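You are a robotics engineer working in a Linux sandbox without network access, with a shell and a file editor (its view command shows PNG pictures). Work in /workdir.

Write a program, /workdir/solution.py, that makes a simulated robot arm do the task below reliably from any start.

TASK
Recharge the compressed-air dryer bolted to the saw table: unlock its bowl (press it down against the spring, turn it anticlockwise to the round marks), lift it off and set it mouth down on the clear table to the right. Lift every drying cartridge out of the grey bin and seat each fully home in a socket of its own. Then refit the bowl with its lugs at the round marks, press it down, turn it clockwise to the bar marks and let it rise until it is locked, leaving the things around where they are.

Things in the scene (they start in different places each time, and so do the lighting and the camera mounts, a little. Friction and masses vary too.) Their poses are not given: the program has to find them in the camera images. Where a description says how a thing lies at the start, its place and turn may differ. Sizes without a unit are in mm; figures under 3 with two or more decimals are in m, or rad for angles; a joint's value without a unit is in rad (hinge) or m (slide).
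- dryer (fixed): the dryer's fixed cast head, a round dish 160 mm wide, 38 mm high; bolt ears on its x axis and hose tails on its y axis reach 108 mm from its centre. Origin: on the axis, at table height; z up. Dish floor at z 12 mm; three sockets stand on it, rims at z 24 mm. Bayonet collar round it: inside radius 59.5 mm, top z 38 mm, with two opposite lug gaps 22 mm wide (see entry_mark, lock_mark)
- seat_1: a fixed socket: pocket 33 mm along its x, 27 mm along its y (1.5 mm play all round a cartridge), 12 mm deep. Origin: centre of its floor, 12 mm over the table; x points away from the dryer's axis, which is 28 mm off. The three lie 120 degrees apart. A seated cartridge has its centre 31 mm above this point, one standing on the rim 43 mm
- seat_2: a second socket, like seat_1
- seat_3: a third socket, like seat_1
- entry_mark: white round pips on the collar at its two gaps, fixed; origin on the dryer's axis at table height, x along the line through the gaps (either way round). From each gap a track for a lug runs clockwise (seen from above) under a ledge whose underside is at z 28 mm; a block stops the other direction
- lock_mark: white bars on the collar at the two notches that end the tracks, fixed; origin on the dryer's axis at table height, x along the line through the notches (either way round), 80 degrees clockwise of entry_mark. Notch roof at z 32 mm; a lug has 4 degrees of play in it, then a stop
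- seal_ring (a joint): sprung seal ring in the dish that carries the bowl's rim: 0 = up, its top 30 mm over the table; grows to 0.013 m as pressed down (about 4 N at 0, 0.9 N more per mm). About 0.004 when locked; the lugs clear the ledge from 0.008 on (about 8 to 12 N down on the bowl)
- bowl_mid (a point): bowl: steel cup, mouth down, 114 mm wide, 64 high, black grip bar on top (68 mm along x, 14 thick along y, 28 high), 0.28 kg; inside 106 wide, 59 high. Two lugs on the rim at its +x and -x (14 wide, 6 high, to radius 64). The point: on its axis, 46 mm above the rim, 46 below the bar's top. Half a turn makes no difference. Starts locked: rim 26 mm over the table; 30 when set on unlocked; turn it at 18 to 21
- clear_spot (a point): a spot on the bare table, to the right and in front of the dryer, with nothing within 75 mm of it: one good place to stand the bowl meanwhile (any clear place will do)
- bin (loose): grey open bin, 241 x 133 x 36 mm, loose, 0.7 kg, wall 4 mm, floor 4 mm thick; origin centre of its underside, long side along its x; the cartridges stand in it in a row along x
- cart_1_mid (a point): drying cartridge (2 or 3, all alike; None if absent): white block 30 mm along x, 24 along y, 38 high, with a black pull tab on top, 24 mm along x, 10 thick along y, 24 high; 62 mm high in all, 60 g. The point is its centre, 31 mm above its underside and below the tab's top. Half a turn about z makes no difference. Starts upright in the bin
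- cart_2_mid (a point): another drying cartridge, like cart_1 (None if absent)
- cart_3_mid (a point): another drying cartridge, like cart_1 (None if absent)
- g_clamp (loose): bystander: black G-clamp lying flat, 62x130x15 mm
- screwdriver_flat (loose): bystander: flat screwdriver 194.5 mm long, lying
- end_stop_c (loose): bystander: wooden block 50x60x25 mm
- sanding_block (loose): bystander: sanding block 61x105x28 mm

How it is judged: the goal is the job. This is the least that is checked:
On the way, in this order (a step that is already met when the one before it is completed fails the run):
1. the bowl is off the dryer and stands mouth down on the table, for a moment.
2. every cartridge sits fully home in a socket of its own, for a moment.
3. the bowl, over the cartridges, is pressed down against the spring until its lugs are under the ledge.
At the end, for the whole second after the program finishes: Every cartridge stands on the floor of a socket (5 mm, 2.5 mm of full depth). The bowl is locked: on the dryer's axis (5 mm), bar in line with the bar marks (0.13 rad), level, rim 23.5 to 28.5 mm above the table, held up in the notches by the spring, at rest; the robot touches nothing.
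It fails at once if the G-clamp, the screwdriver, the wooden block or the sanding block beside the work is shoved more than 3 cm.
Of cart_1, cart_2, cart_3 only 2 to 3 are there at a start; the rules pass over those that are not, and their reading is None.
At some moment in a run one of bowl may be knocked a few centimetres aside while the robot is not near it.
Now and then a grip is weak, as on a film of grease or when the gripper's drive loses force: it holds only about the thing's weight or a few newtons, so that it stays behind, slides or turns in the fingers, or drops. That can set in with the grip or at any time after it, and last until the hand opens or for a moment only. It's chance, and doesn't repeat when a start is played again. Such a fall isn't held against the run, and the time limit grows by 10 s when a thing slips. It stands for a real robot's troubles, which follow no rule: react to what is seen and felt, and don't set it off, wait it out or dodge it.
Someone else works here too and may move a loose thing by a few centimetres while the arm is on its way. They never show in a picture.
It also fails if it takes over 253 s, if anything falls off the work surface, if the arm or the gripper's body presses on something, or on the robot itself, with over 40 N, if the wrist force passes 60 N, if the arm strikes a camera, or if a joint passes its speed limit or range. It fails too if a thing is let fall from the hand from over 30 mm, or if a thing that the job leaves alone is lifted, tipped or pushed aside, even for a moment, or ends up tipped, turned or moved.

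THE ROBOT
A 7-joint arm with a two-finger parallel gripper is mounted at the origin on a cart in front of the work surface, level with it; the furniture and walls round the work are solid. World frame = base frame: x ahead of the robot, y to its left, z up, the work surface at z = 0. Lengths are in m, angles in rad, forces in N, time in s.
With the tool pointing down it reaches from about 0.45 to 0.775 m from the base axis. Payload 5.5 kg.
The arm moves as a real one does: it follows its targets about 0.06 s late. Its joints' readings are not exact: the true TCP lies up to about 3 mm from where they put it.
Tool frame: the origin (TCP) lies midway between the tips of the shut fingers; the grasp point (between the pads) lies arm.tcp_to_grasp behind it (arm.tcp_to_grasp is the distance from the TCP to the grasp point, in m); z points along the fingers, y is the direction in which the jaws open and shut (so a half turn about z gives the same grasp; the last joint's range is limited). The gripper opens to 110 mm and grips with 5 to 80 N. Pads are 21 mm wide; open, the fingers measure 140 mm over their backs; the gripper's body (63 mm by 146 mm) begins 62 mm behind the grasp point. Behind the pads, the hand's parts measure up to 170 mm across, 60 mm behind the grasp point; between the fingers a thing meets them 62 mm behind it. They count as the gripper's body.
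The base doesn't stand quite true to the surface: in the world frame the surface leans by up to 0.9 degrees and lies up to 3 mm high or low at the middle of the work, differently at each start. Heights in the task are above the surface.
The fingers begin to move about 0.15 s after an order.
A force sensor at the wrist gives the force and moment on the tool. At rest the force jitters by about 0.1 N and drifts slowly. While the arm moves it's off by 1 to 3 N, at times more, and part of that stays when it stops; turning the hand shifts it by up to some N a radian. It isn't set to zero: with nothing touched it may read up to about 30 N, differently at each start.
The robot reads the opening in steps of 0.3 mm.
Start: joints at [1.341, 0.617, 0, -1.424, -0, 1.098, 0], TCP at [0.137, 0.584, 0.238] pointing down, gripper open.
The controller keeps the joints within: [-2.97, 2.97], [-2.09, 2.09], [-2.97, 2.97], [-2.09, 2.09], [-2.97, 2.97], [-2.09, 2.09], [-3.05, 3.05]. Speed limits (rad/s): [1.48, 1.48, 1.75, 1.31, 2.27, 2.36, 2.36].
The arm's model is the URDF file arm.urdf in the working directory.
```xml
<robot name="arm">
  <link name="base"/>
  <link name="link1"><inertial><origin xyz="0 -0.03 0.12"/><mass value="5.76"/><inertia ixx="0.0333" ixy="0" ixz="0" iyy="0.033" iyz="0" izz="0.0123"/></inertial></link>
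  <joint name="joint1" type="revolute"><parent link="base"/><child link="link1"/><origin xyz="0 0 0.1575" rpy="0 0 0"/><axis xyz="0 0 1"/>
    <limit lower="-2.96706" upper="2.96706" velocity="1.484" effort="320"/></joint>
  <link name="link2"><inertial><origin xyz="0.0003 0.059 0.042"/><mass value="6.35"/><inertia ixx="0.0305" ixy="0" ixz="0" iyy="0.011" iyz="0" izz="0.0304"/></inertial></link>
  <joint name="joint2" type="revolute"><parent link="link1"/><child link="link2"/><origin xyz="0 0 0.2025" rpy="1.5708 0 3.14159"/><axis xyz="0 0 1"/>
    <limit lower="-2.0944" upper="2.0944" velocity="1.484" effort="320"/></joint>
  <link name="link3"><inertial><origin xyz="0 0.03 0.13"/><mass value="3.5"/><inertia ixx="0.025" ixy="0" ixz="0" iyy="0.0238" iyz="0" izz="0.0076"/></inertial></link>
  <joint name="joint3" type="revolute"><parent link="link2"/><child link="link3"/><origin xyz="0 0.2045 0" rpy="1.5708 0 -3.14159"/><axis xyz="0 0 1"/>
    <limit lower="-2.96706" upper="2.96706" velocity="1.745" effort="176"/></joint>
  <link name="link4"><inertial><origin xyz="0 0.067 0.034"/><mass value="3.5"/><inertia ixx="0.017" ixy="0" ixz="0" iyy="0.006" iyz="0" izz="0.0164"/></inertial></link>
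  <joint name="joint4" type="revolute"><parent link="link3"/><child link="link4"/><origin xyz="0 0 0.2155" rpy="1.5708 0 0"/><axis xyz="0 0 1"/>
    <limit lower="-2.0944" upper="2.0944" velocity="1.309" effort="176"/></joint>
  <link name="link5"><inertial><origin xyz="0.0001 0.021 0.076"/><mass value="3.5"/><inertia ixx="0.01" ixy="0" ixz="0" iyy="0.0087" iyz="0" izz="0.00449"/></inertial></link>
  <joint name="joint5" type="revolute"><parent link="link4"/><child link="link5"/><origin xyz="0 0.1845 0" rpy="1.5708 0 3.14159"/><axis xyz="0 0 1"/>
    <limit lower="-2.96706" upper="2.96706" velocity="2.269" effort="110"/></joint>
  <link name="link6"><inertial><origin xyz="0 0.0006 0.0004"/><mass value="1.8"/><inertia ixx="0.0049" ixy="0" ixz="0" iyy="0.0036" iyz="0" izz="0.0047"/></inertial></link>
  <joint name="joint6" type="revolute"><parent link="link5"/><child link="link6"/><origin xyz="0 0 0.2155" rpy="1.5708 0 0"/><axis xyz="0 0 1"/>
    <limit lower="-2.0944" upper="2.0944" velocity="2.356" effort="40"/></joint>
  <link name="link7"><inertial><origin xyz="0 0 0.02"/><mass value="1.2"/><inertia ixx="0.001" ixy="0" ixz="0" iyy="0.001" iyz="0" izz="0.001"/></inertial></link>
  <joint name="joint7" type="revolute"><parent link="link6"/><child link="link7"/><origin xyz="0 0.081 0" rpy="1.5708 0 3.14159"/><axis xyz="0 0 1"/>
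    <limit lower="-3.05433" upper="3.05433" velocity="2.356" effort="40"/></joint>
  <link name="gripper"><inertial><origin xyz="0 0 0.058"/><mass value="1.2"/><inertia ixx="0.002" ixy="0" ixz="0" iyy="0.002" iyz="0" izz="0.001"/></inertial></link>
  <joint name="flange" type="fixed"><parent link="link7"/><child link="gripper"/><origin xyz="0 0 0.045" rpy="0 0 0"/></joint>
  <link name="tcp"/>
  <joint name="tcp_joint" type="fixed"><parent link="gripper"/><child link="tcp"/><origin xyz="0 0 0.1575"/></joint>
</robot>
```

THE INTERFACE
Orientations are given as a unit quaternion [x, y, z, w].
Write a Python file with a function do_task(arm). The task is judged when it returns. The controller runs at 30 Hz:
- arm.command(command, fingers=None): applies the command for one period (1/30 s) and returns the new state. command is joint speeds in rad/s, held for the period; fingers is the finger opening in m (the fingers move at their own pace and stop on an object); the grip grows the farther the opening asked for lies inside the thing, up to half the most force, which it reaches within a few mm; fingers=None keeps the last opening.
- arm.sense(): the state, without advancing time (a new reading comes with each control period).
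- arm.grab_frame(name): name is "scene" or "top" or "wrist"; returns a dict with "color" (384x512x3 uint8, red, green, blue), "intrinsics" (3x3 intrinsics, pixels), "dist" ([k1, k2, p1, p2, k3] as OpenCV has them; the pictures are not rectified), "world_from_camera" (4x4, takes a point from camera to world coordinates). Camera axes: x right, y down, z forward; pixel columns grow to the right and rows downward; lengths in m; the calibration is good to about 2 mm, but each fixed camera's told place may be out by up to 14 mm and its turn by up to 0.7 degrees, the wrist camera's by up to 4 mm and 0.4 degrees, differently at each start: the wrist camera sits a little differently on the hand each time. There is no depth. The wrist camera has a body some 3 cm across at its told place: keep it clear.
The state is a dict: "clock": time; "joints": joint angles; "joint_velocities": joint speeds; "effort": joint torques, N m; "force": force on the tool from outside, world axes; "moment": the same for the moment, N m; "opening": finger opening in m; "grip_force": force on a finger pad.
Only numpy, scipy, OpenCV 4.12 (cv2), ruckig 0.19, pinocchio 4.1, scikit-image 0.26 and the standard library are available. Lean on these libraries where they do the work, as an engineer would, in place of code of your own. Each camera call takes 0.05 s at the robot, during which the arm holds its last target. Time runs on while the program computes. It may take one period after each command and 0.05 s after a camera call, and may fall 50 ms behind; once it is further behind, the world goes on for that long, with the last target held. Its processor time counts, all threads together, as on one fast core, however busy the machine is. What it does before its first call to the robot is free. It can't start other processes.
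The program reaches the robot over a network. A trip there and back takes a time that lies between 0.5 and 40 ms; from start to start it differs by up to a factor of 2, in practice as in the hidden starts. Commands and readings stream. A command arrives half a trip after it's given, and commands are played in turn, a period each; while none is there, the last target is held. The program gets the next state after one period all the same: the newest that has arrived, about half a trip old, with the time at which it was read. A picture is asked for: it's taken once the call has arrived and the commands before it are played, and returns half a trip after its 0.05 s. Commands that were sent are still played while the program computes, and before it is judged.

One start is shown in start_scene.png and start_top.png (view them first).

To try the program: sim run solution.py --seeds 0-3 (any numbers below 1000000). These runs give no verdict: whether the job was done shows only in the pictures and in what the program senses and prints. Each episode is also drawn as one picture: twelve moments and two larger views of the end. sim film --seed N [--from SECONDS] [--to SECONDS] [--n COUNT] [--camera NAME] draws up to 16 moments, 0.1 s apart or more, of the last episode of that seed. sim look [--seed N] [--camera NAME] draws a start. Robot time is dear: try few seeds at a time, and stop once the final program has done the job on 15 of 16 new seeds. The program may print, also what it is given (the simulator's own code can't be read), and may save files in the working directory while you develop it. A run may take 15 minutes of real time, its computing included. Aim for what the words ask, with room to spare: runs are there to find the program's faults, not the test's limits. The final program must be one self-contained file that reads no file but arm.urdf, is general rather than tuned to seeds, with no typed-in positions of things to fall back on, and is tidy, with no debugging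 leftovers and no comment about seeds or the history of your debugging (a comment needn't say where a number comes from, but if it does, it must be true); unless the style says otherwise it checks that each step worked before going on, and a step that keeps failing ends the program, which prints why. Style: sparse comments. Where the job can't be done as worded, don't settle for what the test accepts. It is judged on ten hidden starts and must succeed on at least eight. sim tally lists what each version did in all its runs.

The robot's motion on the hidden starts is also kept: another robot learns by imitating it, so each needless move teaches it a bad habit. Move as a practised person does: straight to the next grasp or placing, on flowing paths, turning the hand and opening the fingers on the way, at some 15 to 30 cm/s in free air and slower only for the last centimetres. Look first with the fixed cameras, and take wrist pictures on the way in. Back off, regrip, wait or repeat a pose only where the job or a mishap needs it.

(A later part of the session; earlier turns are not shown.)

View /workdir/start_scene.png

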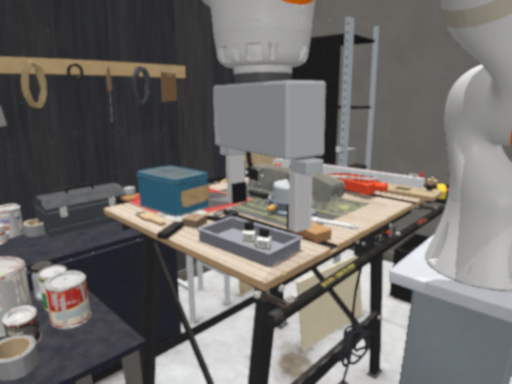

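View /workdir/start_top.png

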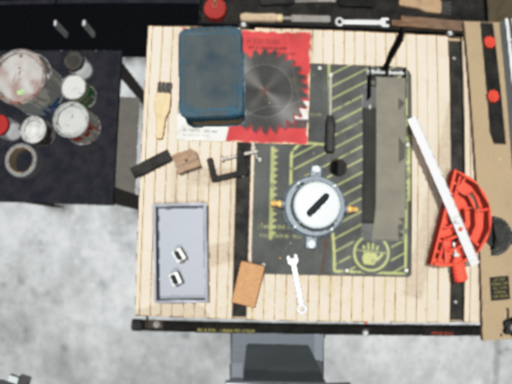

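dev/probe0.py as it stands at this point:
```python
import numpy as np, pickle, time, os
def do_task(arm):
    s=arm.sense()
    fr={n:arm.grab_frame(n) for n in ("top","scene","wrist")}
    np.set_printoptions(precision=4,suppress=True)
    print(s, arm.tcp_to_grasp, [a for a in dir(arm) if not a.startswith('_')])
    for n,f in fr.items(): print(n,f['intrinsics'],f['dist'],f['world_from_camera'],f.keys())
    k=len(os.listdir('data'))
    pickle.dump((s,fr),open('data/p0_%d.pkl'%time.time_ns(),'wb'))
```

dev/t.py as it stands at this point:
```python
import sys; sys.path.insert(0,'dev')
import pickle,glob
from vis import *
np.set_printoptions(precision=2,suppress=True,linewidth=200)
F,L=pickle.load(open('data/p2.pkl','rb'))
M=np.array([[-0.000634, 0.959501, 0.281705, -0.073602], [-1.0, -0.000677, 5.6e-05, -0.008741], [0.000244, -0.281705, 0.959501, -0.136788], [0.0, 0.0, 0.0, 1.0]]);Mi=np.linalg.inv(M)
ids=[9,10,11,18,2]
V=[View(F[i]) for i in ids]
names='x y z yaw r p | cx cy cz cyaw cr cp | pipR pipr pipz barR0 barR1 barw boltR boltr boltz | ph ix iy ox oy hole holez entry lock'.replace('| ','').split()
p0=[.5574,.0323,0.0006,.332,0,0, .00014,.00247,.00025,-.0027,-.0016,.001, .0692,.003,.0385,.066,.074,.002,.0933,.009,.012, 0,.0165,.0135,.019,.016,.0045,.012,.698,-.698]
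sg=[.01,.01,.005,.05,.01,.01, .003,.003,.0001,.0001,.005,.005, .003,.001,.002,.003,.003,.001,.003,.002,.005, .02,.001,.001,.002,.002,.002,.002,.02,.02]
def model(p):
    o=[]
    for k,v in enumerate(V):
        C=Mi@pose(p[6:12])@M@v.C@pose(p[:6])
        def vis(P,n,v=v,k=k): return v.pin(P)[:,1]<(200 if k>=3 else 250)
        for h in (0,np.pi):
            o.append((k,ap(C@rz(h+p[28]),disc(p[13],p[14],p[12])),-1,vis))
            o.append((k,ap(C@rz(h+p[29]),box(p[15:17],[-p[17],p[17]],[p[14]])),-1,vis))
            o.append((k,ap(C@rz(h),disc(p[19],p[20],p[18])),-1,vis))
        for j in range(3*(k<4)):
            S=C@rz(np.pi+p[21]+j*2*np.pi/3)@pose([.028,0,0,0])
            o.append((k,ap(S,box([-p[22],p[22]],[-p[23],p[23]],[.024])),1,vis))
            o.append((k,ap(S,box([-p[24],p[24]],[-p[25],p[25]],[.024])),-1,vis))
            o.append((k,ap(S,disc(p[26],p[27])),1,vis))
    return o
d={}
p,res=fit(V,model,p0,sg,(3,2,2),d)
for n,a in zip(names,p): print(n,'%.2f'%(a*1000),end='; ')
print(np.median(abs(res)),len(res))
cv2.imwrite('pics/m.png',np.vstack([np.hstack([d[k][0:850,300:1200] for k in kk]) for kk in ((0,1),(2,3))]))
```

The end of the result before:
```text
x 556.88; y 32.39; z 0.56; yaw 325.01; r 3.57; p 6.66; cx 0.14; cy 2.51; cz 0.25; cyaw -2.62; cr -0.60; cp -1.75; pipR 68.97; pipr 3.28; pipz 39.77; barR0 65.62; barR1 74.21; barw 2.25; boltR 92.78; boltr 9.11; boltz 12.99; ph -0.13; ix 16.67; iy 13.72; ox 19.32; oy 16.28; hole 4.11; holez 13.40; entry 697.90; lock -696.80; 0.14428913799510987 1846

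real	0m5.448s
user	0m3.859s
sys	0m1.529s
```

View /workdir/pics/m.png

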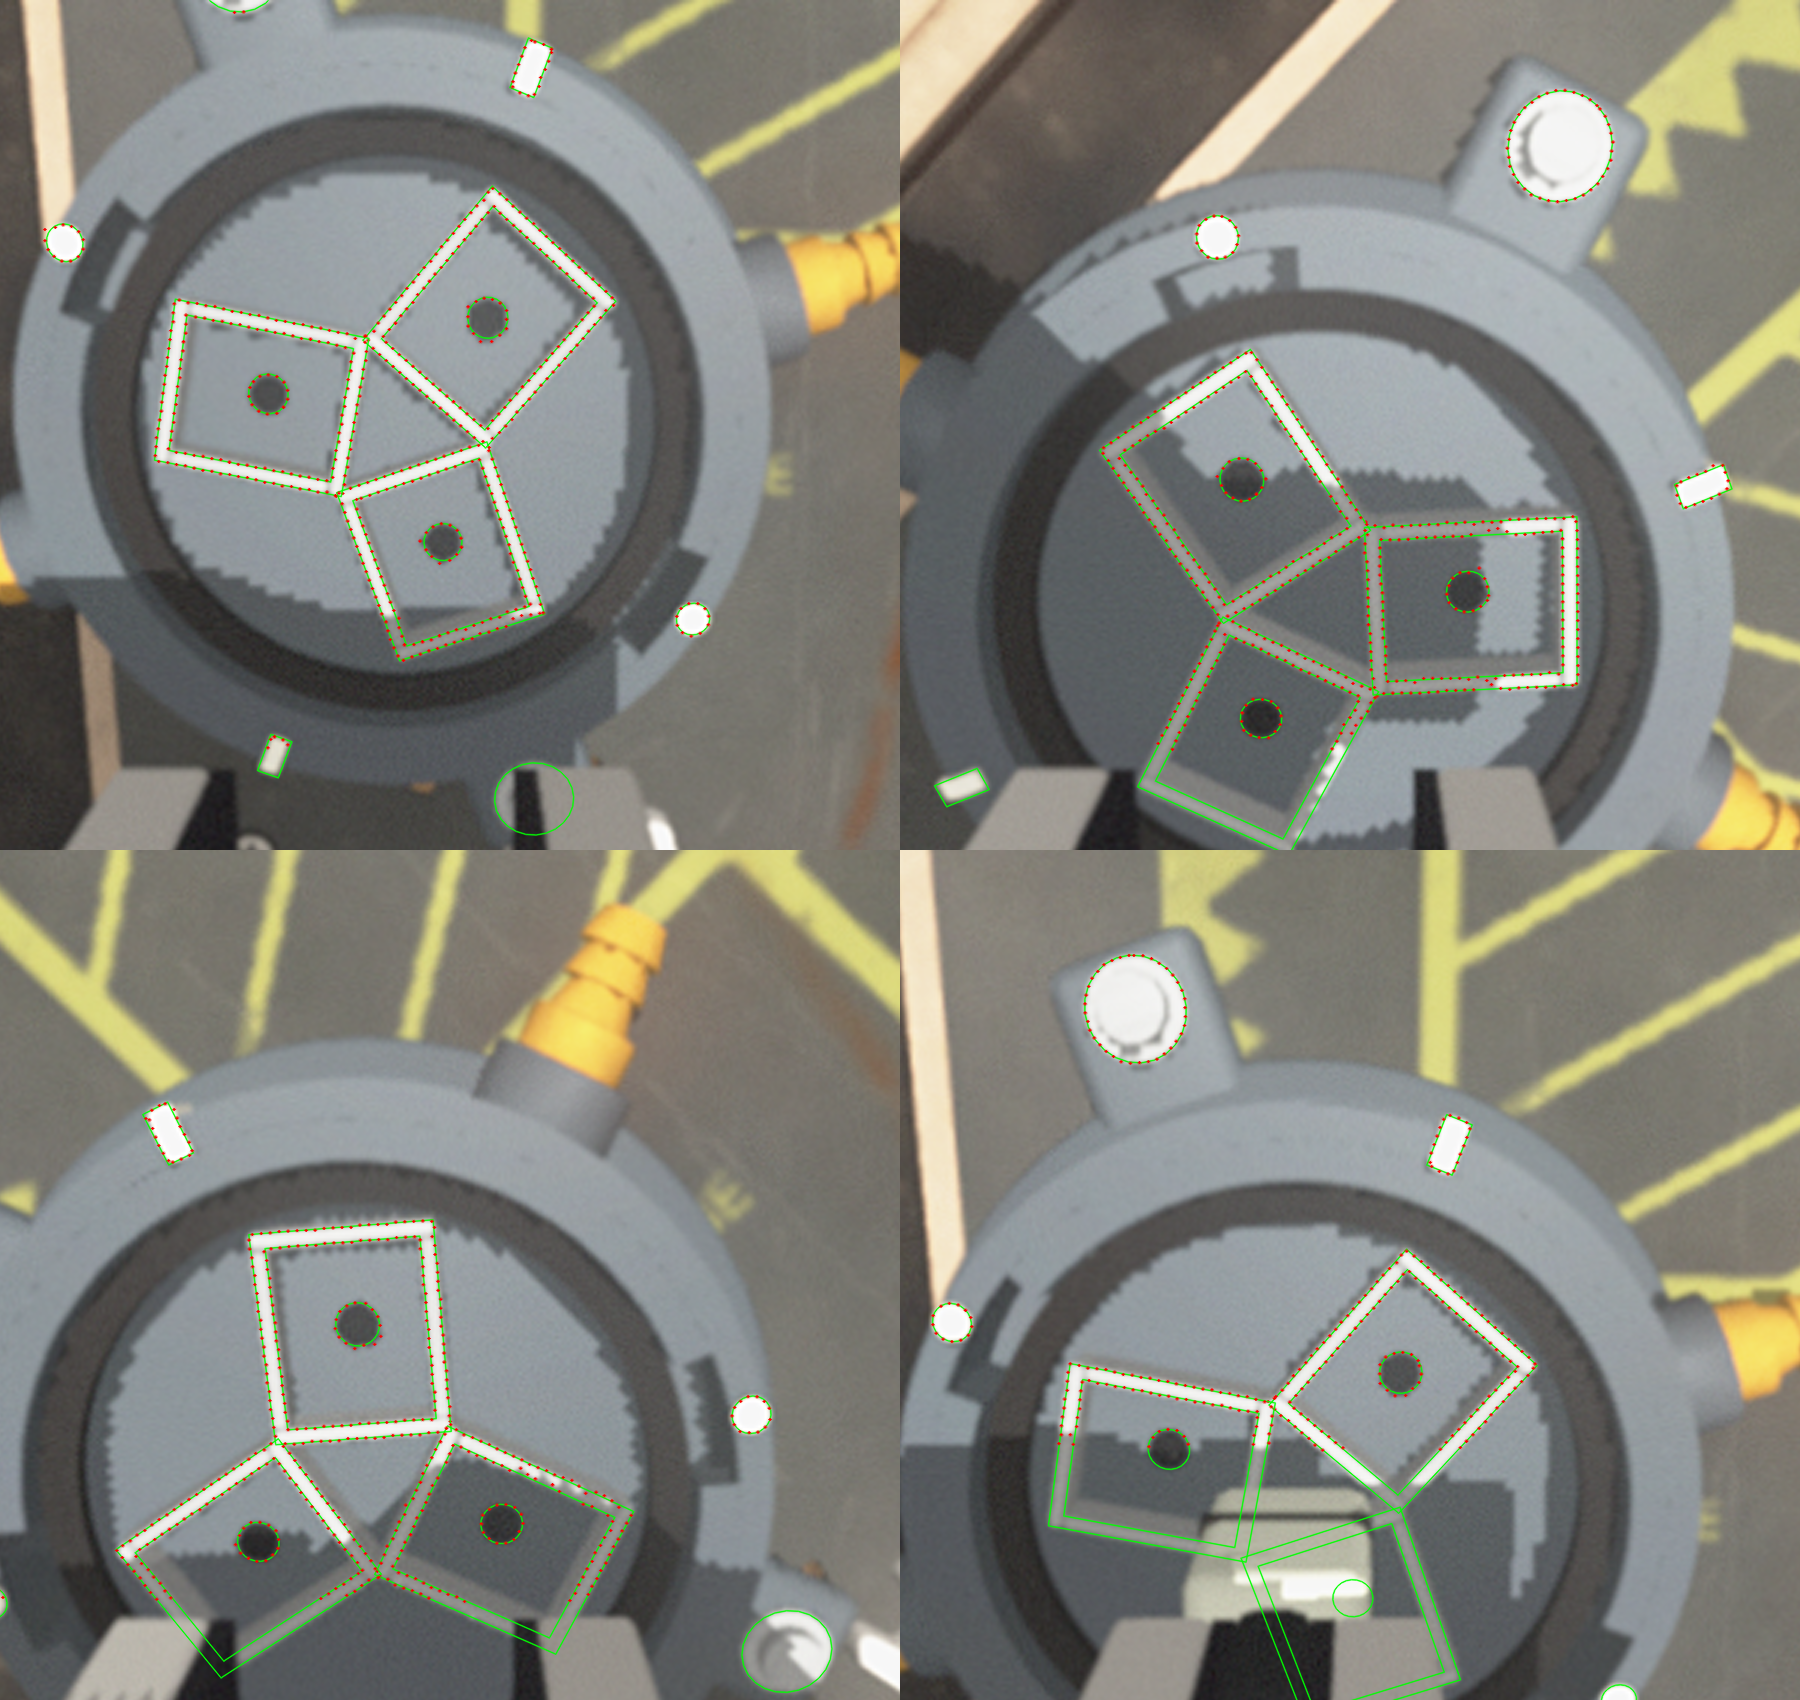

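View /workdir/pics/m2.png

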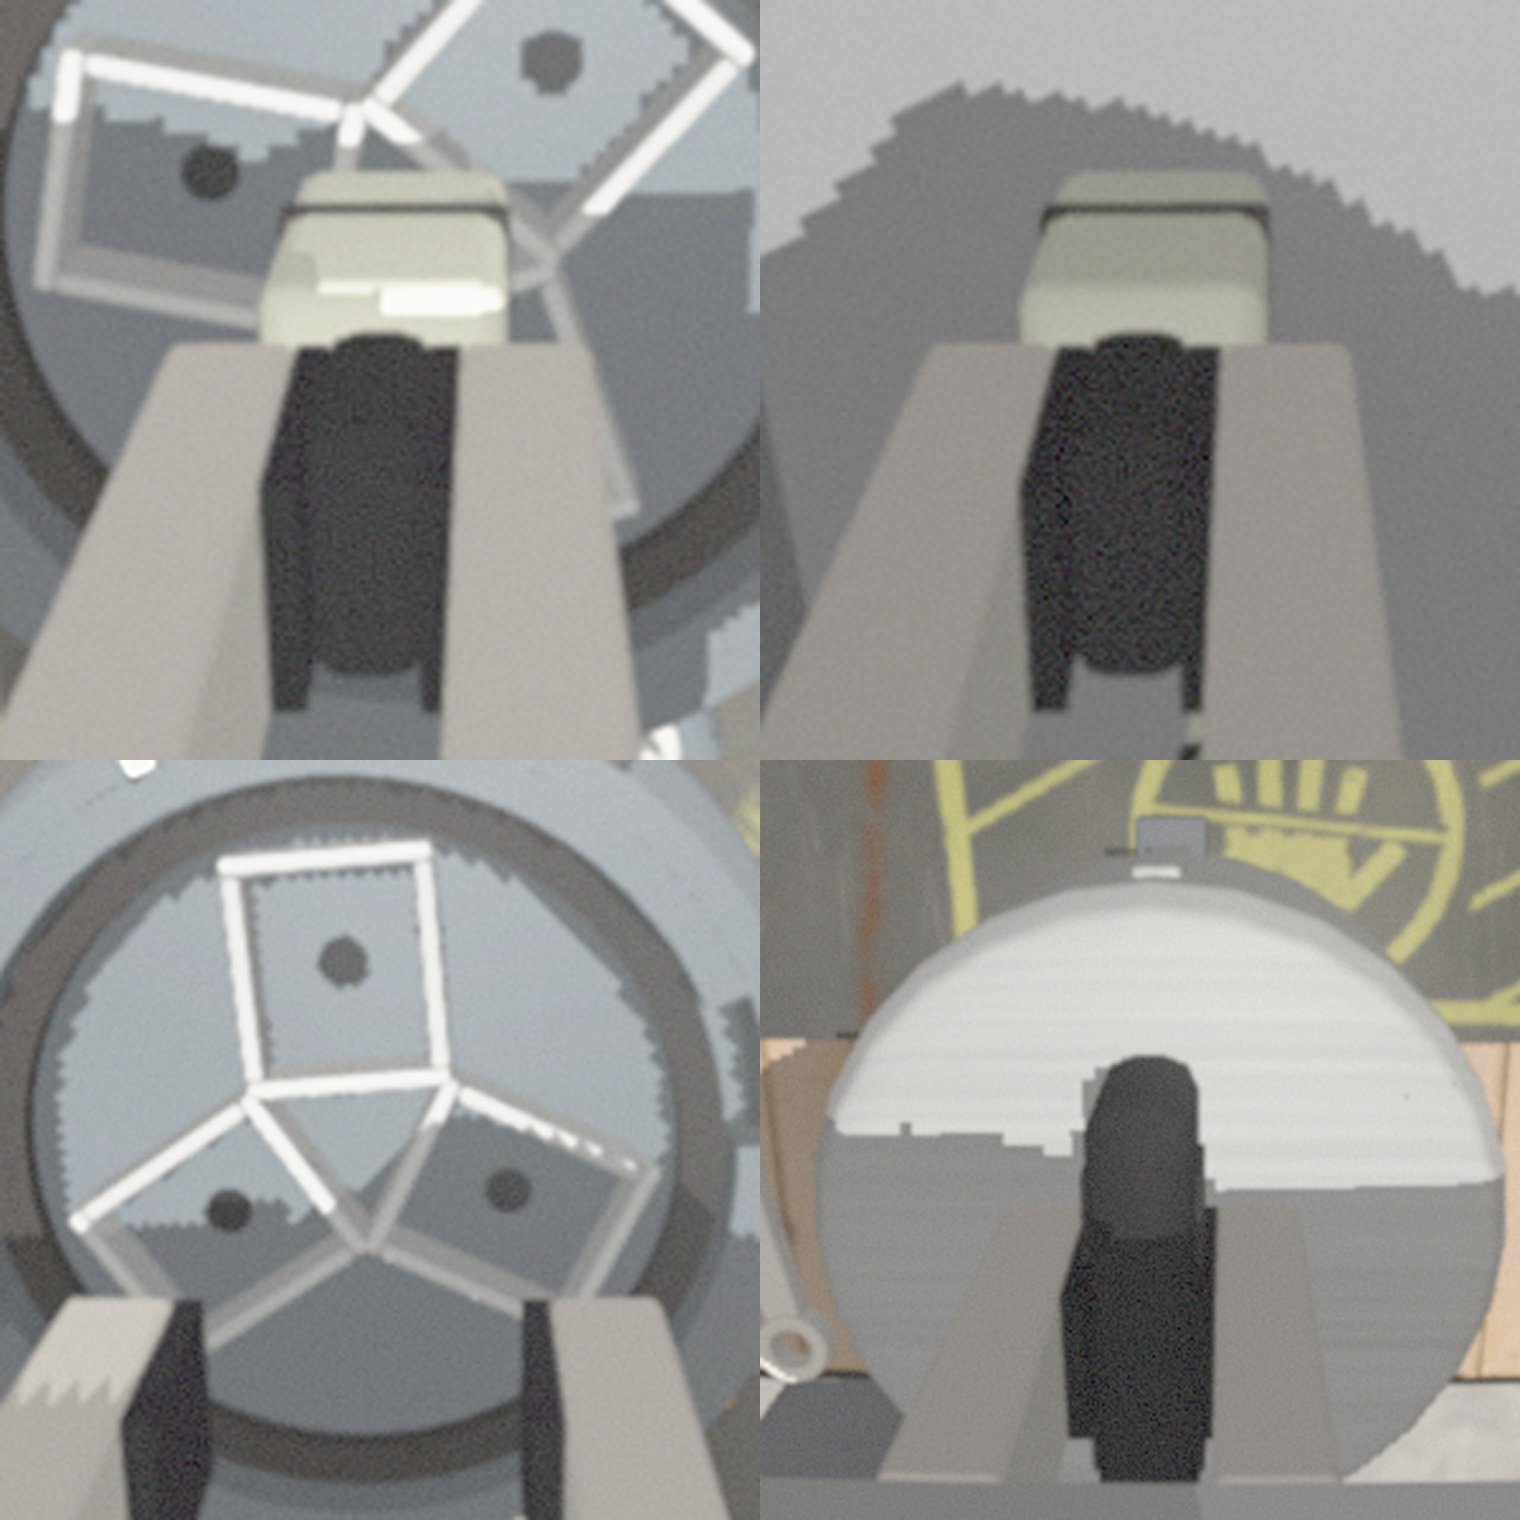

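```bash
cd /workdir; rm data/p0_*; cat > dev/probe0.py <<'E'
import pickle, time
def do_task(arm):
    fr={n:arm.grab_frame(n) for n in ("top","wrist")}
    s=arm.sense(); k=time.time_ns(); print(k, s['clock'])
    pickle.dump((s,fr),open('data/p0_%d.pkl'%k,'wb'))
E
sim run dev/probe0.py --seeds 0-23 > dev/o.txt; python3 - <<'E'
import re,os
t=open('dev/o.txt').read()
for s,k,c in re.findall(r'seed (\d+): ran.*?printed:\s+(\d+) (\S+)',t,re.S):
    os.rename('data/p0_%s.pkl'%k,'data/s%02d.pkl'%int(s)); print(s,c,end='; ')
E
cat > dev/t.py <<'E'
import pickle,glob,cv2,numpy as np
ims=[]
for p in sorted(glob.glob('data/s*.pkl')):
    f=pickle.load(open(p,'rb'))[1]['top']; C=np.linalg.inv(f['world_from_camera'])
    X,Y=np.meshgrid(np.arange(.75,.25,-.002),np.arange(.48,-.42,-.002),indexing='ij')
    P=np.stack([X,Y,0*X],-1).reshape(-1,3)@C[:3,:3].T+C[:3,3]
    uv=cv2.projectPoints(P,np.zeros(3),np.zeros(3),f['intrinsics'],np.array(f['dist']))[0].reshape(*X.shape,2).astype('f4')
    im=cv2.remap(f['color'][...,::-1],uv,None,cv2.INTER_CUBIC); cv2.putText(im,p[6:8],(0,15),0,.6,(0,0,255),2); ims.append(im)
cv2.imwrite('pics/m.png',np.vstack([np.hstack(ims[i:i+4]) for i in range(0,24,4)]))
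E
python3 dev/t.py
```

View /workdir/pics/m.png

```text
0 0.15; 1 0.1333; 2 0.1417; 3 0.15; 4 0.1417; 5 0.1333; 6 0.1333; 7 0.125; 8 0.125; 9 0.1333; 10 0.1417; 11 0.125; 12 0.125; 13 0.1333; 14 0.1417; 15 0.125; 16 0.1333; 17 0.15; 18 0.1333; 19 0.1333; 20 0.1417; 21 0.125; 22 0.1333; 23 0.15;
```

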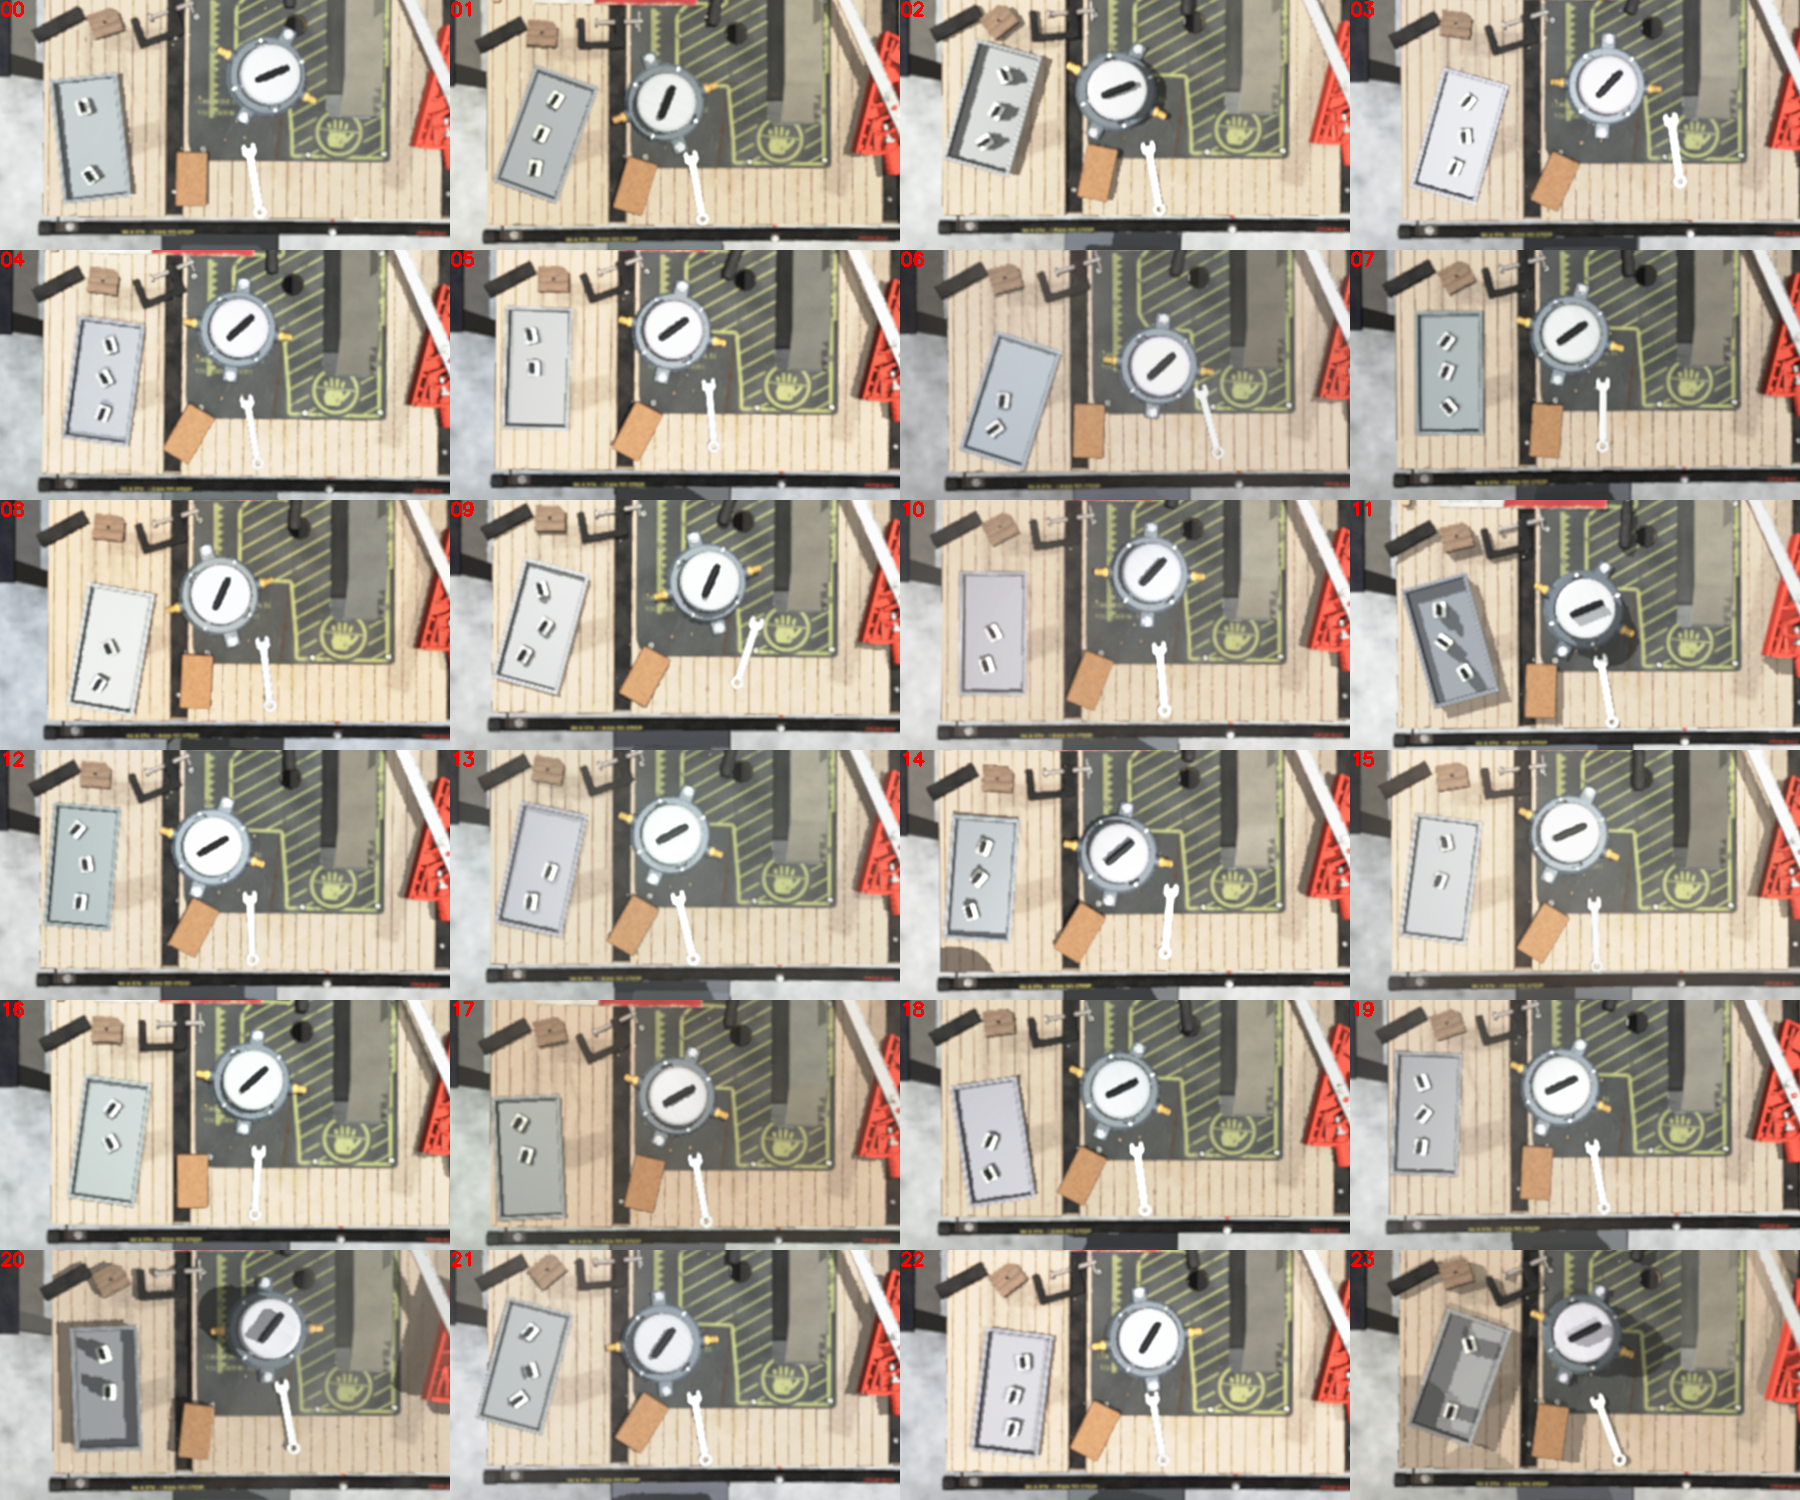

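```bash
cd /workdir; cat > dev/a_vision.py <<'E'
"""Recharge the air dryer: bowl off, cartridges into their sockets, bowl back on and locked.

A pose is a 4x4 matrix, or six numbers: x, y, z, yaw and a tilt about the x and y axes.
The hand's frame lies at the fingertips with z up and x towards the wrist camera.
The bowl's and a cartridge's frames lie in the middle of their undersides.
"""
import itertools
import time
from collections import deque, namedtuple

import cv2
import numpy as np
import pinocchio as pin
import ruckig
from scipy.optimize import least_squares

cv2.setNumThreads(1)

MM = 1e-3
DT = 1 / 30
ENTRY, LOCK = np.radians(40), np.radians(-40)  # the marks, from the dryer's bolt ears


class Mishap(Exception):
    """A step went wrong and may be tried again."""


class Failure(Exception):
    """The job cannot go on."""


# ---------------------------------------------------------------- geometry

def pose(x=0.0, y=0.0, z=0.0, yaw=0.0, tilt_x=0.0, tilt_y=0.0):
    T = np.eye(4)
    T[:3, :3] = pin.exp3(np.array([tilt_x, tilt_y, 0.0])) @ pin.exp3(np.array([0.0, 0.0, yaw]))
    T[:3, 3] = x, y, z
    return T


def numbers(T):
    axis = np.array([-T[1, 2], T[0, 2], 0.0])
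    tilt = axis * np.arccos(np.clip(T[2, 2], -1, 1)) / max(np.linalg.norm(axis), 1e-12)
    R = pin.exp3(-tilt) @ T[:3, :3]
    return np.r_[T[:3, 3], np.arctan2(R[1, 0], R[0, 0]), tilt[:2]]


def inv(T):
    return np.linalg.inv(T)


def apply(T, points):
    return points @ T[:3, :3].T + T[:3, 3]


def yaw_of(T):
    return numbers(T)[3]


def half_wrap(angle):
    return (angle + np.pi / 2) % np.pi - np.pi / 2


def facing(T, yaw):
    """T or its half turn, whichever points nearer to yaw."""
    return T if np.cos(yaw_of(T) - yaw) >= 0 else T @ pose(yaw=np.pi)


def apart(A, B):
    return np.linalg.norm(A[:2, 3] - B[:2, 3])


# ---------------------------------------------------------------- shapes, given in mm

# A part is a convex body. Its outline is darker (DARK) or lighter (LIGHT) than what lies
# around it, or either; None is not looked for. A solid part hides those listed after it.
Part = namedtuple("Part", "points shade solid", defaults=(False,))
DARK, LIGHT, EITHER = 1, -1, 0


def box(xs, ys, zs):
    return np.array(list(itertools.product(xs, ys, zs))) * MM


def disc(radius, z, x=0.0, corners=24):
    a = np.arange(corners) * 2 * np.pi / corners
    return np.c_[x + radius * np.cos(a), radius * np.sin(a), np.full(corners, z)] * MM


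def rounded_box(half_x, half_y, z0, z1, radius):
    bulge = np.array([d for d in itertools.product((0, 1), repeat=3) if any(d)], float)
    bulge *= radius / np.linalg.norm(bulge, axis=1, keepdims=True)
    corner = bulge + np.array([half_x, half_y, (z1 - z0) / 2]) - radius
    corners = [corner * signs for signs in itertools.product((1, -1), repeat=3)]
    return (np.vstack(corners) + [0, 0, (z0 + z1) / 2]) * MM


def placed(T, parts):
    return [part._replace(points=apply(T, part.points)) for part in parts]


def pads(opening):
    y = opening / MM / 2 - 0.2
    return [Part(box((-10.5, 10.5), (s * y, s * (y + 3)), (0, 26.5)), DARK) for s in (1, -1)]


def hand_shape(opening):
    y = opening / MM / 2 - 0.2
    fingers = [box((-11, 11), (s * y, s * (y + 16)), (0, 75)) for s in (1, -1)]
    return [Part(p, None, True) for p in fingers + [box((-25, 25), (-85, 85), (74, 75))]]


CUP = np.vstack([disc(57, 57, corners=48), disc(53, 64, corners=48)])
BOWL = [Part(rounded_box(34.3, 7.5, 64.5, 92.2, 6), DARK, True),
        Part(CUP, EITHER),
        Part(np.vstack([CUP, disc(57, 0, corners=48)]), EITHER, True)]
CARTRIDGE = [Part(rounded_box(12.2, 5.1, 38.3, 62, 3.3), DARK, True),
             Part(rounded_box(15, 12, 0, 38, 2.5), EITHER, True)]
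MARKS = [part for turn in (0, np.pi) for part in (
    placed(pose(yaw=turn + ENTRY), [Part(disc(3.3, 39, x=69.1), LIGHT)])
    + placed(pose(yaw=turn + LOCK), [Part(box((65.8, 74.3), (-2.2, 2.2), (39,)), LIGHT)])
    + placed(pose(yaw=turn), [Part(disc(9.1, 12.2, x=93), LIGHT)]))]
SOCKET = [Part(box((-16.6, 16.6), (-13.6, 13.6), (11.5,)), DARK),
          Part(box((-19.3, 19.3), (-16.3, 16.3), (11.5,)), LIGHT),
          Part(disc(4.1, 0.5), DARK)]


# ---------------------------------------------------------------- vision

Outline = namedtuple("Outline", "points normals edges strength")
Fit = namedtuple("Fit", "pose support")
LINEAR_LIGHT = ((np.arange(256) / 255) ** 2.2 * 1000).astype(np.float32)


class View:
    """A rectified picture, the camera's pose, and the shapes known to block its sight."""

    def __init__(self, frame, camera, blockers=()):
        self.K = np.asarray(frame["intrinsics"], float)
        self.colour = cv2.undistort(frame["color"], self.K, np.asarray(frame["dist"], float))
        self.light = cv2.transform(cv2.LUT(self.colour, LINEAR_LIGHT), np.full((1, 3), 1 / 3))
        self.camera = camera
        self.hidden = np.pad(np.zeros(np.array(self.light.shape) - 10, np.uint8), 5, constant_values=1)
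        self.block(blockers)

    def block(self, parts):
        for part in parts:
            self._cover(self.hidden, self.project(part.points))

    @staticmethod
    def _cover(mask, pixels):
        hull = cv2.convexHull(np.rint(pixels).astype(np.int32))
        cv2.fillConvexPoly(mask, hull, 1)
        cv2.polylines(mask, [hull], True, 1, 3)

    def project(self, points):
        p = (points - self.camera[:3, 3]) @ self.camera[:3, :3] @ self.K.T
        return p[:, :2] / np.maximum(p[:, 2:], 0.01)

    def plan(self, image, grid):
        """The image as it falls on a grid of points in space."""
        pixels = self.project(grid.reshape(-1, 3)).reshape(*grid.shape[:2], 2)
        return cv2.remap(image, pixels.astype(np.float32), None, cv2.INTER_LINEAR)

    def outline(self, parts, T, reach):
        """Points on the visible outlines of a shape at T, each with the best edge within reach."""
        hidden = self.hidden.copy()
        rows = []
        for part in parts:
            pixels = self.project(apply(T, part.points))
            if part.shade is not None:
                hull = cv2.convexHull(pixels.astype(np.float32), returnPoints=False)[:, 0]
                hull = np.r_[hull, hull[0]]
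                sides = np.diff(pixels[hull], axis=0)
                lengths = np.hypot(*sides.T) + 1e-9
                run = np.r_[0, np.cumsum(lengths)]
                at = np.linspace(0, run[-1], int(np.clip(run[-1] / 2.5, 12, 100)) * 2 + 1)[1::2]
                side = np.searchsorted(run, at) - 1
                share = ((at - run[side]) / lengths[side])[:, None]
                points = part.points[hull[side]] * (1 - share) + part.points[hull[side + 1]] * share
                normals = sides[side, ::-1] * (1, -1) / lengths[side, None]
                uv = self.project(apply(T, points))
                u, v = np.clip(np.rint(uv), 0, np.array(hidden.shape[::-1]) - 1).astype(int).T
                rows.append(np.c_[points, normals, uv, np.full(len(at), part.shade)][hidden[v, u] == 0])
            if part.solid:
                self._cover(hidden, pixels)
        points, normals, uv, shade = np.split(np.vstack(rows), [3, 5, 7], axis=1)
        if not len(points):
            return Outline(points, normals, uv, np.zeros(0))

        t = np.arange(-reach - 1, reach + 1.1, 0.5)
        probes = (uv[:, None] + normals[:, None] * t[:, None]).astype(np.float32)
        profile = cv2.remap(self.light, probes, None, cv2.INTER_LINEAR)
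        step = profile[:, 2:] - profile[:, :-2]
        step = np.where(shade == EITHER, abs(step), step * shade)
        before, peak, after = step[:, :-2], step[:, 1:-1], step[:, 2:]
        contrast = peak / (profile[:, 2:-2] + 10) * (peak >= before) * (peak >= after)
        nearness = np.exp(-(t[2:-2] / reach) ** 2)
        best = np.arange(len(points)), (np.minimum(contrast, 0.5) * nearness).argmax(axis=1)
        bend = np.minimum((before - 2 * peak + after)[best], -1e-3)
        offset = t[2:-2][best[1]] + np.clip(0.25 * (before - after)[best] / bend, -0.25, 0.25)
        return Outline(points, normals, uv + normals * offset[:, None], contrast[best])


def fit(views, parts, guess, spread, pace, reaches=(5, 3, 2), frame=None):
    """Fit a shape's outlines to the edges in the views.

    spread is the guess's uncertainty in six numbers, taken in frame (default: at the guess).
    pace is called often, to keep the arm moving. Support is the share of outline confirmed.
    """
    frame = pose(*guess[:3, 3]) if frame is None else frame
    local = inv(frame) @ guess

    def moved(u):
        return frame @ pose(*(u * spread)) @ local

    def misfit(u):
        pace()
        T = moved(u)
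        gaps = [((view.project(apply(T, o.points)) - o.edges) * o.normals).sum(axis=1)
                for view, o in zip(views, found)]
        return np.concatenate(gaps + [0.5 * u])

    u = np.zeros(6)
    for reach in reaches:
        outlines = [view.outline(parts, moved(u), reach) for view in views]
        found = [Outline(*(column[o.strength > 0.08] for column in o)) for o in outlines]
        result = least_squares(misfit, u, loss=lambda z: robust_loss(z, len(u)), f_scale=reach / 4,
                               ftol=1e-3, x_scale="jac", max_nfev=8)
        u = result.x
    visible = sum(len(o.points) for o in outlines)
    return Fit(moved(u), np.sum(abs(result.fun[:-6]) < 1) / max(visible, 20))


def robust_loss(z, plain):
    """Cauchy loss on the edge residuals; the last ones, the prior's, stay quadratic."""
    rho = np.array([np.log1p(z), 1 / (1 + z), np.zeros_like(z)])
    rho[0, -plain:], rho[1, -plain:] = z[-plain:], 1
    return rho


def likeness(view, parts, T, reach=3):
    strength = view.outline(parts, T, reach).strength
    return np.clip(strength, 0, 0.4).sum() / 0.4 / max(len(strength), 20)


def grid(T, half_x, half_y, step):
    """Points in the xy plane of T, x along the rows and y along the columns."""
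    x, y = np.meshgrid(np.arange(-half_x, half_x, step), np.arange(-half_y, half_y, step), indexing="ij")
    return apply(T, np.stack([x, y, np.zeros_like(x)], axis=-1))


def dark_grips(view, area, length, width):
    """Poses of the dark, oblong patches of about this size on the grid area."""
    step = np.linalg.norm(area[0, 1] - area[0, 0])
    grey = view.plan(cv2.cvtColor(view.colour, cv2.COLOR_RGB2GRAY), area)
    size = int(2.2 * width / step) | 1
    around = cv2.morphologyEx(grey, cv2.MORPH_CLOSE, cv2.getStructuringElement(cv2.MORPH_ELLIPSE, (size, size)))
    seen = (view.plan(view.hidden, area) == 0) & (grey > 0)
    grips = []
    for darkness in (0.42, 0.6):
        mask = ((grey < darkness * around) & (around > 60) & seen).astype(np.uint8)
        for contour in cv2.findContours(mask, cv2.RETR_LIST, cv2.CHAIN_APPROX_NONE)[0]:
            if len(contour) < length / step:
                continue
            (column, row), sides, _ = cv2.minAreaRect(contour)
            short, long = (np.sort(sides) + 1) * step
            if 0.6 * length < long < 1.25 * length + 0.012 and 0.4 * width < short < 2.4 * width:
                points = area[contour[:, 0, 1], contour[:, 0, 0]]
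                axis = np.linalg.eigh(np.cov(points[:, :2].T))[1][:, 1]
                grip = pose(*area[round(row), round(column)], np.arctan2(axis[1], axis[0]))
                if all(apart(grip, other) > width / 2 for other in grips):
                    grips.append(grip)
    return grips
E
cat > dev/t.py <<'E'
import pickle,glob
exec(open('dev/a_vision.py').read())
np.set_printoptions(precision=2,suppress=True,linewidth=200)
M=np.array([[-0.000634, 0.959501, 0.281705, -0.073602], [-1.0, -0.000677, 5.6e-05, -0.008741], [0.000244, -0.281705, 0.959501, -0.136788], [0.0, 0.0, 0.0, 1.0]])
M=np.diag([-1,1,-1,1])@M
for p in sorted(glob.glob('data/s*.pkl')):
    s,fr=pickle.load(open(p,'rb')); t=time.process_time()
    v=View(fr['wrist'],M); P=pads(s['opening'])
    g=max((pose(x,y) for x in np.arange(-4,4.1,2)*MM for y in np.arange(-4,4.1,2)*MM),key=lambda T:likeness(v,P,T,4))
    f=fit([v],P,g,np.array([.003,.003,.003,.004,.004,.004]),lambda:0,(8,5,3,2),frame=pose(*M[:3,3]))
    print(p[6:8],numbers(inv(pose(*M[:3,3]))@f.pose@pose(*M[:3,3]))*1000,'%.2f'%f.support,'%.3f'%(time.process_time()-t),end=' | '); t=time.process_time()
    v=View(fr['top'],fr['top']['world_from_camera'])
    b=[(likeness(v,BOWL,g@pose(z=-.082),2),g) for g in dark_grips(v,grid(pose(.6,0,.108),.25,.5,.002),.068,.014)]
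    c=[(likeness(v,CARTRIDGE[:1],g@pose(z=-.054),1.5),likeness(v,CARTRIDGE[1:],g@pose(z=-.054),1.5),g) for g in dark_grips(v,grid(pose(.6,0,.058),.25,.5,.002),.024,.01)]
    print('%.3f'%(time.process_time()-t),[('%.2f'%a) for a,g in sorted(b,key=lambda a:-a[0])[:3]])
    print('     ',[('%.2f %.2f'%(a,a2),g[:2,3].round(2).tolist()) for a,a2,g in sorted(c,key=lambda a:-a[0])[:6]])
E
OMP_NUM_THREADS=1 python3 dev/t.py
```

```text
00 [-0.6  -1.96  0.69  3.28  5.34 -1.12] 0.97 0.151 | 0.614 ['0.95', '0.29']
      [('0.60 0.52', [0.54, 0.31]), ('0.60 0.50', [0.4, 0.29]), ('0.58 0.42', [0.54, 0.29]), ('0.52 0.41', [0.41, 0.28]), ('0.50 0.50', [0.67, 0.16]), ('0.45 0.58', [0.52, -0.4])]
01 [0.08 2.45 0.06 2.92 1.62 0.3 ] 0.99 0.120 | 0.328 ['0.92', '0.63', '0.50']
      [('0.60 0.60', [0.42, 0.3]), ('0.55 0.51', [0.48, -0.39]), ('0.55 0.59', [0.49, 0.29]), ('0.53 0.59', [0.55, 0.26]), ('0.52 0.61', [0.51, -0.38]), ('0.52 0.58', [0.57, -0.39])]
02 [-1.49 -0.83 -1.1  -2.88 -1.55 -0.96] 0.97 0.106 | 0.121 ['0.99', '0.42', '0.37']
      [('0.58 0.36', [0.53, 0.28]), ('0.58 0.40', [0.47, 0.3]), ('0.58 0.36', [0.6, 0.26]), ('0.53 0.30', [0.63, 0.06]), ('0.47 0.56', [0.7, -0.09]), ('0.45 0.48', [0.67, 0.17])]
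03 [ 1.9  -0.61  1.1   1.4   2.62  0.12] 1.00 0.067 | 0.111 ['0.82', '0.56', '0.46']
      [('0.60 0.43', [0.48, 0.25]), ('0.58 0.43', [0.42, 0.27]), ('0.55 0.41', [0.55, 0.24]), ('0.50 0.45', [0.65, 0.15]), ('0.50 0.66', [0.54, -0.4]), ('0.47 0.56', [0.43, -0.4])]
04 [ 2.43 -0.28 -3.8   3.89  2.12  1.  ] 0.99 0.055 | 0.117 ['0.94', '0.56', '0.48']
      [('0.60 0.54', [0.56, 0.26]), ('0.60 0.50', [0.5, 0.27]), ('0.60 0.53', [0.43, 0.27]), ('0.50 0.70', [0.5, -0.39]), ('0.46 0.35', [0.41, -0.38]), ('0.43 0.31', [0.55, -0.37])]
05 [ 4.09 -1.39 -2.24 -2.53 -0.24 -2.07] 0.98 0.071 | 0.144 ['0.88', '0.66', '0.50']
      [('0.60 0.49', [0.51, 0.31]), ('0.59 0.58', [0.58, 0.31]), ('0.58 0.74', [0.51, -0.39]), ('0.53 0.37', [0.7, -0.06]), ('0.52 0.54', [0.58, -0.41]), ('0.51 0.49', [0.5, -0.35])]
06 [ 1.55 -1.7   2.26  1.57  2.54  0.23] 0.96 0.085 | 0.095 ['0.92', '0.57', '0.39']
      [('0.60 0.59', [0.4, 0.29]), ('0.58 0.60', [0.45, 0.27]), ('0.52 0.65', [0.51, -0.41]), ('0.51 0.53', [0.58, -0.42]), ('0.50 0.57', [0.62, -0.43]), ('0.44 0.48', [0.49, -0.42])]
07 [ 1.56  1.26  0.32  4.36 -0.59  0.16] 0.97 0.055 | 0.118 ['0.91', '0.62', '0.54']
      [('0.60 0.66', [0.51, 0.28]), ('0.60 0.50', [0.44, 0.28]), ('0.59 0.66', [0.57, 0.28]), ('0.57 0.71', [0.49, -0.41]), ('0.57 0.41', [0.57, -0.38]), ('0.55 0.35', [0.7, -0.06])]
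08 [ 0.56  1.36  0.28 -2.61 -3.22 -0.75] 0.96 0.052 | 0.102 ['0.95', '0.59', '0.46']
      [('0.60 0.49', [0.39, 0.28]), ('0.60 0.58', [0.46, 0.26]), ('0.54 0.18', [0.4, 0.26]), ('0.53 0.14', [0.35, 0.3]), ('0.51 0.53', [0.51, -0.41]), ('0.51 0.65', [0.5, -0.36])]
09 [ 1.31 -1.82  0.6   0.34 -0.1  -2.55] 0.98 0.054 | 0.101 ['0.85', '0.60', '0.54']
      [('0.60 0.48', [0.57, 0.29]), ('0.60 0.52', [0.44, 0.33]), ('0.56 0.19', [0.59, 0.22]), ('0.55 0.60', [0.53, -0.39]), ('0.54 0.57', [0.5, 0.29]), ('0.51 0.38', [0.69, -0.06])]
10 [-0.78  2.12 -2.44  2.43  2.53 -0.19] 0.99 0.052 | 0.084 ['0.82', '0.60', '0.56']
      [('0.60 0.44', [0.42, 0.3]), ('0.56 0.46', [0.49, 0.29]), ('0.53 0.60', [0.49, -0.4]), ('0.51 0.73', [0.51, -0.39]), ('0.49 0.64', [0.52, -0.45]), ('0.48 0.48', [0.58, -0.4])]
11 [-1.72 -0.94 -1.83 -0.14 -3.53 -1.42] 0.95 0.063 | 0.086 ['0.95', '0.39', '0.37']
      [('0.60 0.54', [0.53, 0.29]), ('0.59 0.68', [0.41, 0.24]), ('0.58 0.70', [0.47, 0.29]), ('0.50 0.22', [0.59, 0.03]), ('0.47 0.46', [0.72, -0.02]), ('0.45 0.25', [0.82, 0.33])]
12 [ 3.32 -0.52  1.63 -1.53  3.24  3.15] 0.97 0.040 | 0.093 ['0.83', '0.67', '0.53']
      [('0.60 0.49', [0.52, 0.3]), ('0.59 0.60', [0.45, 0.31]), ('0.57 0.49', [0.59, 0.32]), ('0.52 0.48', [0.58, -0.4]), ('0.51 0.67', [0.61, -0.41]), ('0.51 0.55', [0.65, -0.43])]
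13 [ 1.36 -2.01  1.24 -0.9  -2.5  -1.05] 0.96 0.054 | 0.109 ['0.84', '0.54', '0.45']
      [('0.58 0.53', [0.51, 0.28]), ('0.53 0.63', [0.45, 0.31]), ('0.50 0.49', [0.58, -0.37]), ('0.49 0.50', [0.5, -0.4]), ('0.46 0.66', [0.52, -0.39]), ('0.44 0.68', [0.55, -0.38])]
14 [-0.12 -1.42  0.14  0.76  2.3  -0.17] 0.97 0.069 | 0.139 ['0.77', '0.60', '0.53']
      [('0.59 0.49', [0.5, 0.32]), ('0.58 0.31', [0.49, 0.02]), ('0.54 0.25', [0.45, 0.33]), ('0.54 0.58', [0.56, 0.31]), ('0.51 0.46', [0.6, 0.07]), ('0.51 0.78', [0.51, -0.39])]
15 [2.65 3.22 1.72 0.16 1.12 3.13] 0.97 0.068 | 0.089 ['0.84', '0.61', '0.48']
      [('0.60 0.56', [0.56, 0.28]), ('0.58 0.42', [0.49, 0.3]), ('0.52 0.39', [0.81, -0.08]), ('0.51 0.57', [0.58, -0.4]), ('0.47 0.47', [0.49, -0.4]), ('0.46 0.56', [0.62, -0.41])]
16 [-0.24  0.81  1.44  0.13 -2.68  1.56] 0.97 0.061 | 0.114 ['0.87', '0.61', '0.54']
      [('0.60 0.45', [0.47, 0.26]), ('0.59 0.57', [0.53, 0.25]), ('0.58 0.57', [0.51, -0.41]), ('0.55 0.67', [0.48, -0.43]), ('0.50 0.71', [0.53, -0.4]), ('0.50 0.61', [0.57, -0.43])]
17 [ 3.95  0.43  1.89 -3.94 -2.55 -0.26] 0.98 0.067 | 0.113 ['0.87', '0.56', '0.47']
      [('0.60 0.73', [0.44, 0.32]), ('0.58 0.68', [0.51, 0.33]), ('0.52 0.58', [0.5, -0.39]), ('0.50 0.42', [0.55, -0.37]), ('0.48 0.52', [0.47, -0.4]), ('0.46 0.54', [0.6, -0.41])]
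18 [-0.7  -0.93  2.19 -1.97 -0.36 -0.51] 0.93 0.067 | 0.123 ['0.93', '0.56', '0.46']
      [('0.60 0.58', [0.47, 0.29]), ('0.59 0.72', [0.41, 0.29]), ('0.57 0.41', [0.42, 0.28]), ('0.54 0.48', [0.78, -0.27]), ('0.53 0.22', [0.37, 0.22]), ('0.49 0.45', [0.66, 0.17])]
19 [ 0.27  1.36 -0.36 -3.76  1.02 -3.13] 0.98 0.064 | 0.087 ['0.91', '0.63', '0.56']
      [('0.58 0.49', [0.52, 0.33]), ('0.57 0.61', [0.58, 0.33]), ('0.56 0.57', [0.46, 0.33]), ('0.53 0.76', [0.53, -0.38]), ('0.51 0.59', [0.58, -0.36]), ('0.50 0.67', [0.62, -0.45])]
20 [ 2.2  -0.5   0.73  1.58  1.61  3.43] 0.98 0.047 | 0.065 ['0.78', '0.40', '0.38']
      [('0.60 0.73', [0.47, 0.26]), ('0.59 0.73', [0.54, 0.27]), ('0.50 0.58', [0.48, -0.43]), ('0.39 0.41', [0.49, -0.3]), ('0.39 0.51', [0.68, -0.03]), ('0.38 0.48', [0.36, -0.43])]
21 [ 2.76  0.14  0.42  1.61 -2.89 -1.13] 0.96 0.040 | 0.087 ['0.91', '0.67', '0.54']
      [('0.57 0.59', [0.45, 0.34]), ('0.57 0.41', [0.51, 0.31]), ('0.55 0.77', [0.52, -0.39]), ('0.53 0.43', [0.51, -0.35]), ('0.51 0.58', [0.59, -0.4]), ('0.50 0.53', [0.5, -0.4])]
22 [-0.06 -0.49 -1.77  3.94  0.22 -1.8 ] 0.98 0.051 | 0.087 ['0.96', '0.57', '0.54']
      [('0.60 0.47', [0.53, 0.23]), ('0.60 0.63', [0.46, 0.25]), ('0.60 0.59', [0.4, 0.25]), ('0.51 0.56', [0.61, -0.43]), ('0.51 0.49', [0.65, 0.16]), ('0.50 0.28', [0.42, 0.24])]
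23 [ 1.06 -0.44  2.51 -1.58 -2.42  2.37] 0.96 0.046 | 0.067 ['0.99', '0.45', '0.40']
      [('0.59 0.74', [0.43, 0.27]), ('0.55 0.66', [0.56, 0.24]), ('0.49 0.51', [0.48, -0.42]), ('0.48 0.31', [0.56, -0.38]), ('0.45 0.41', [0.66, -0.39]), ('0.39 0.49', [0.49, -0.46])]
```

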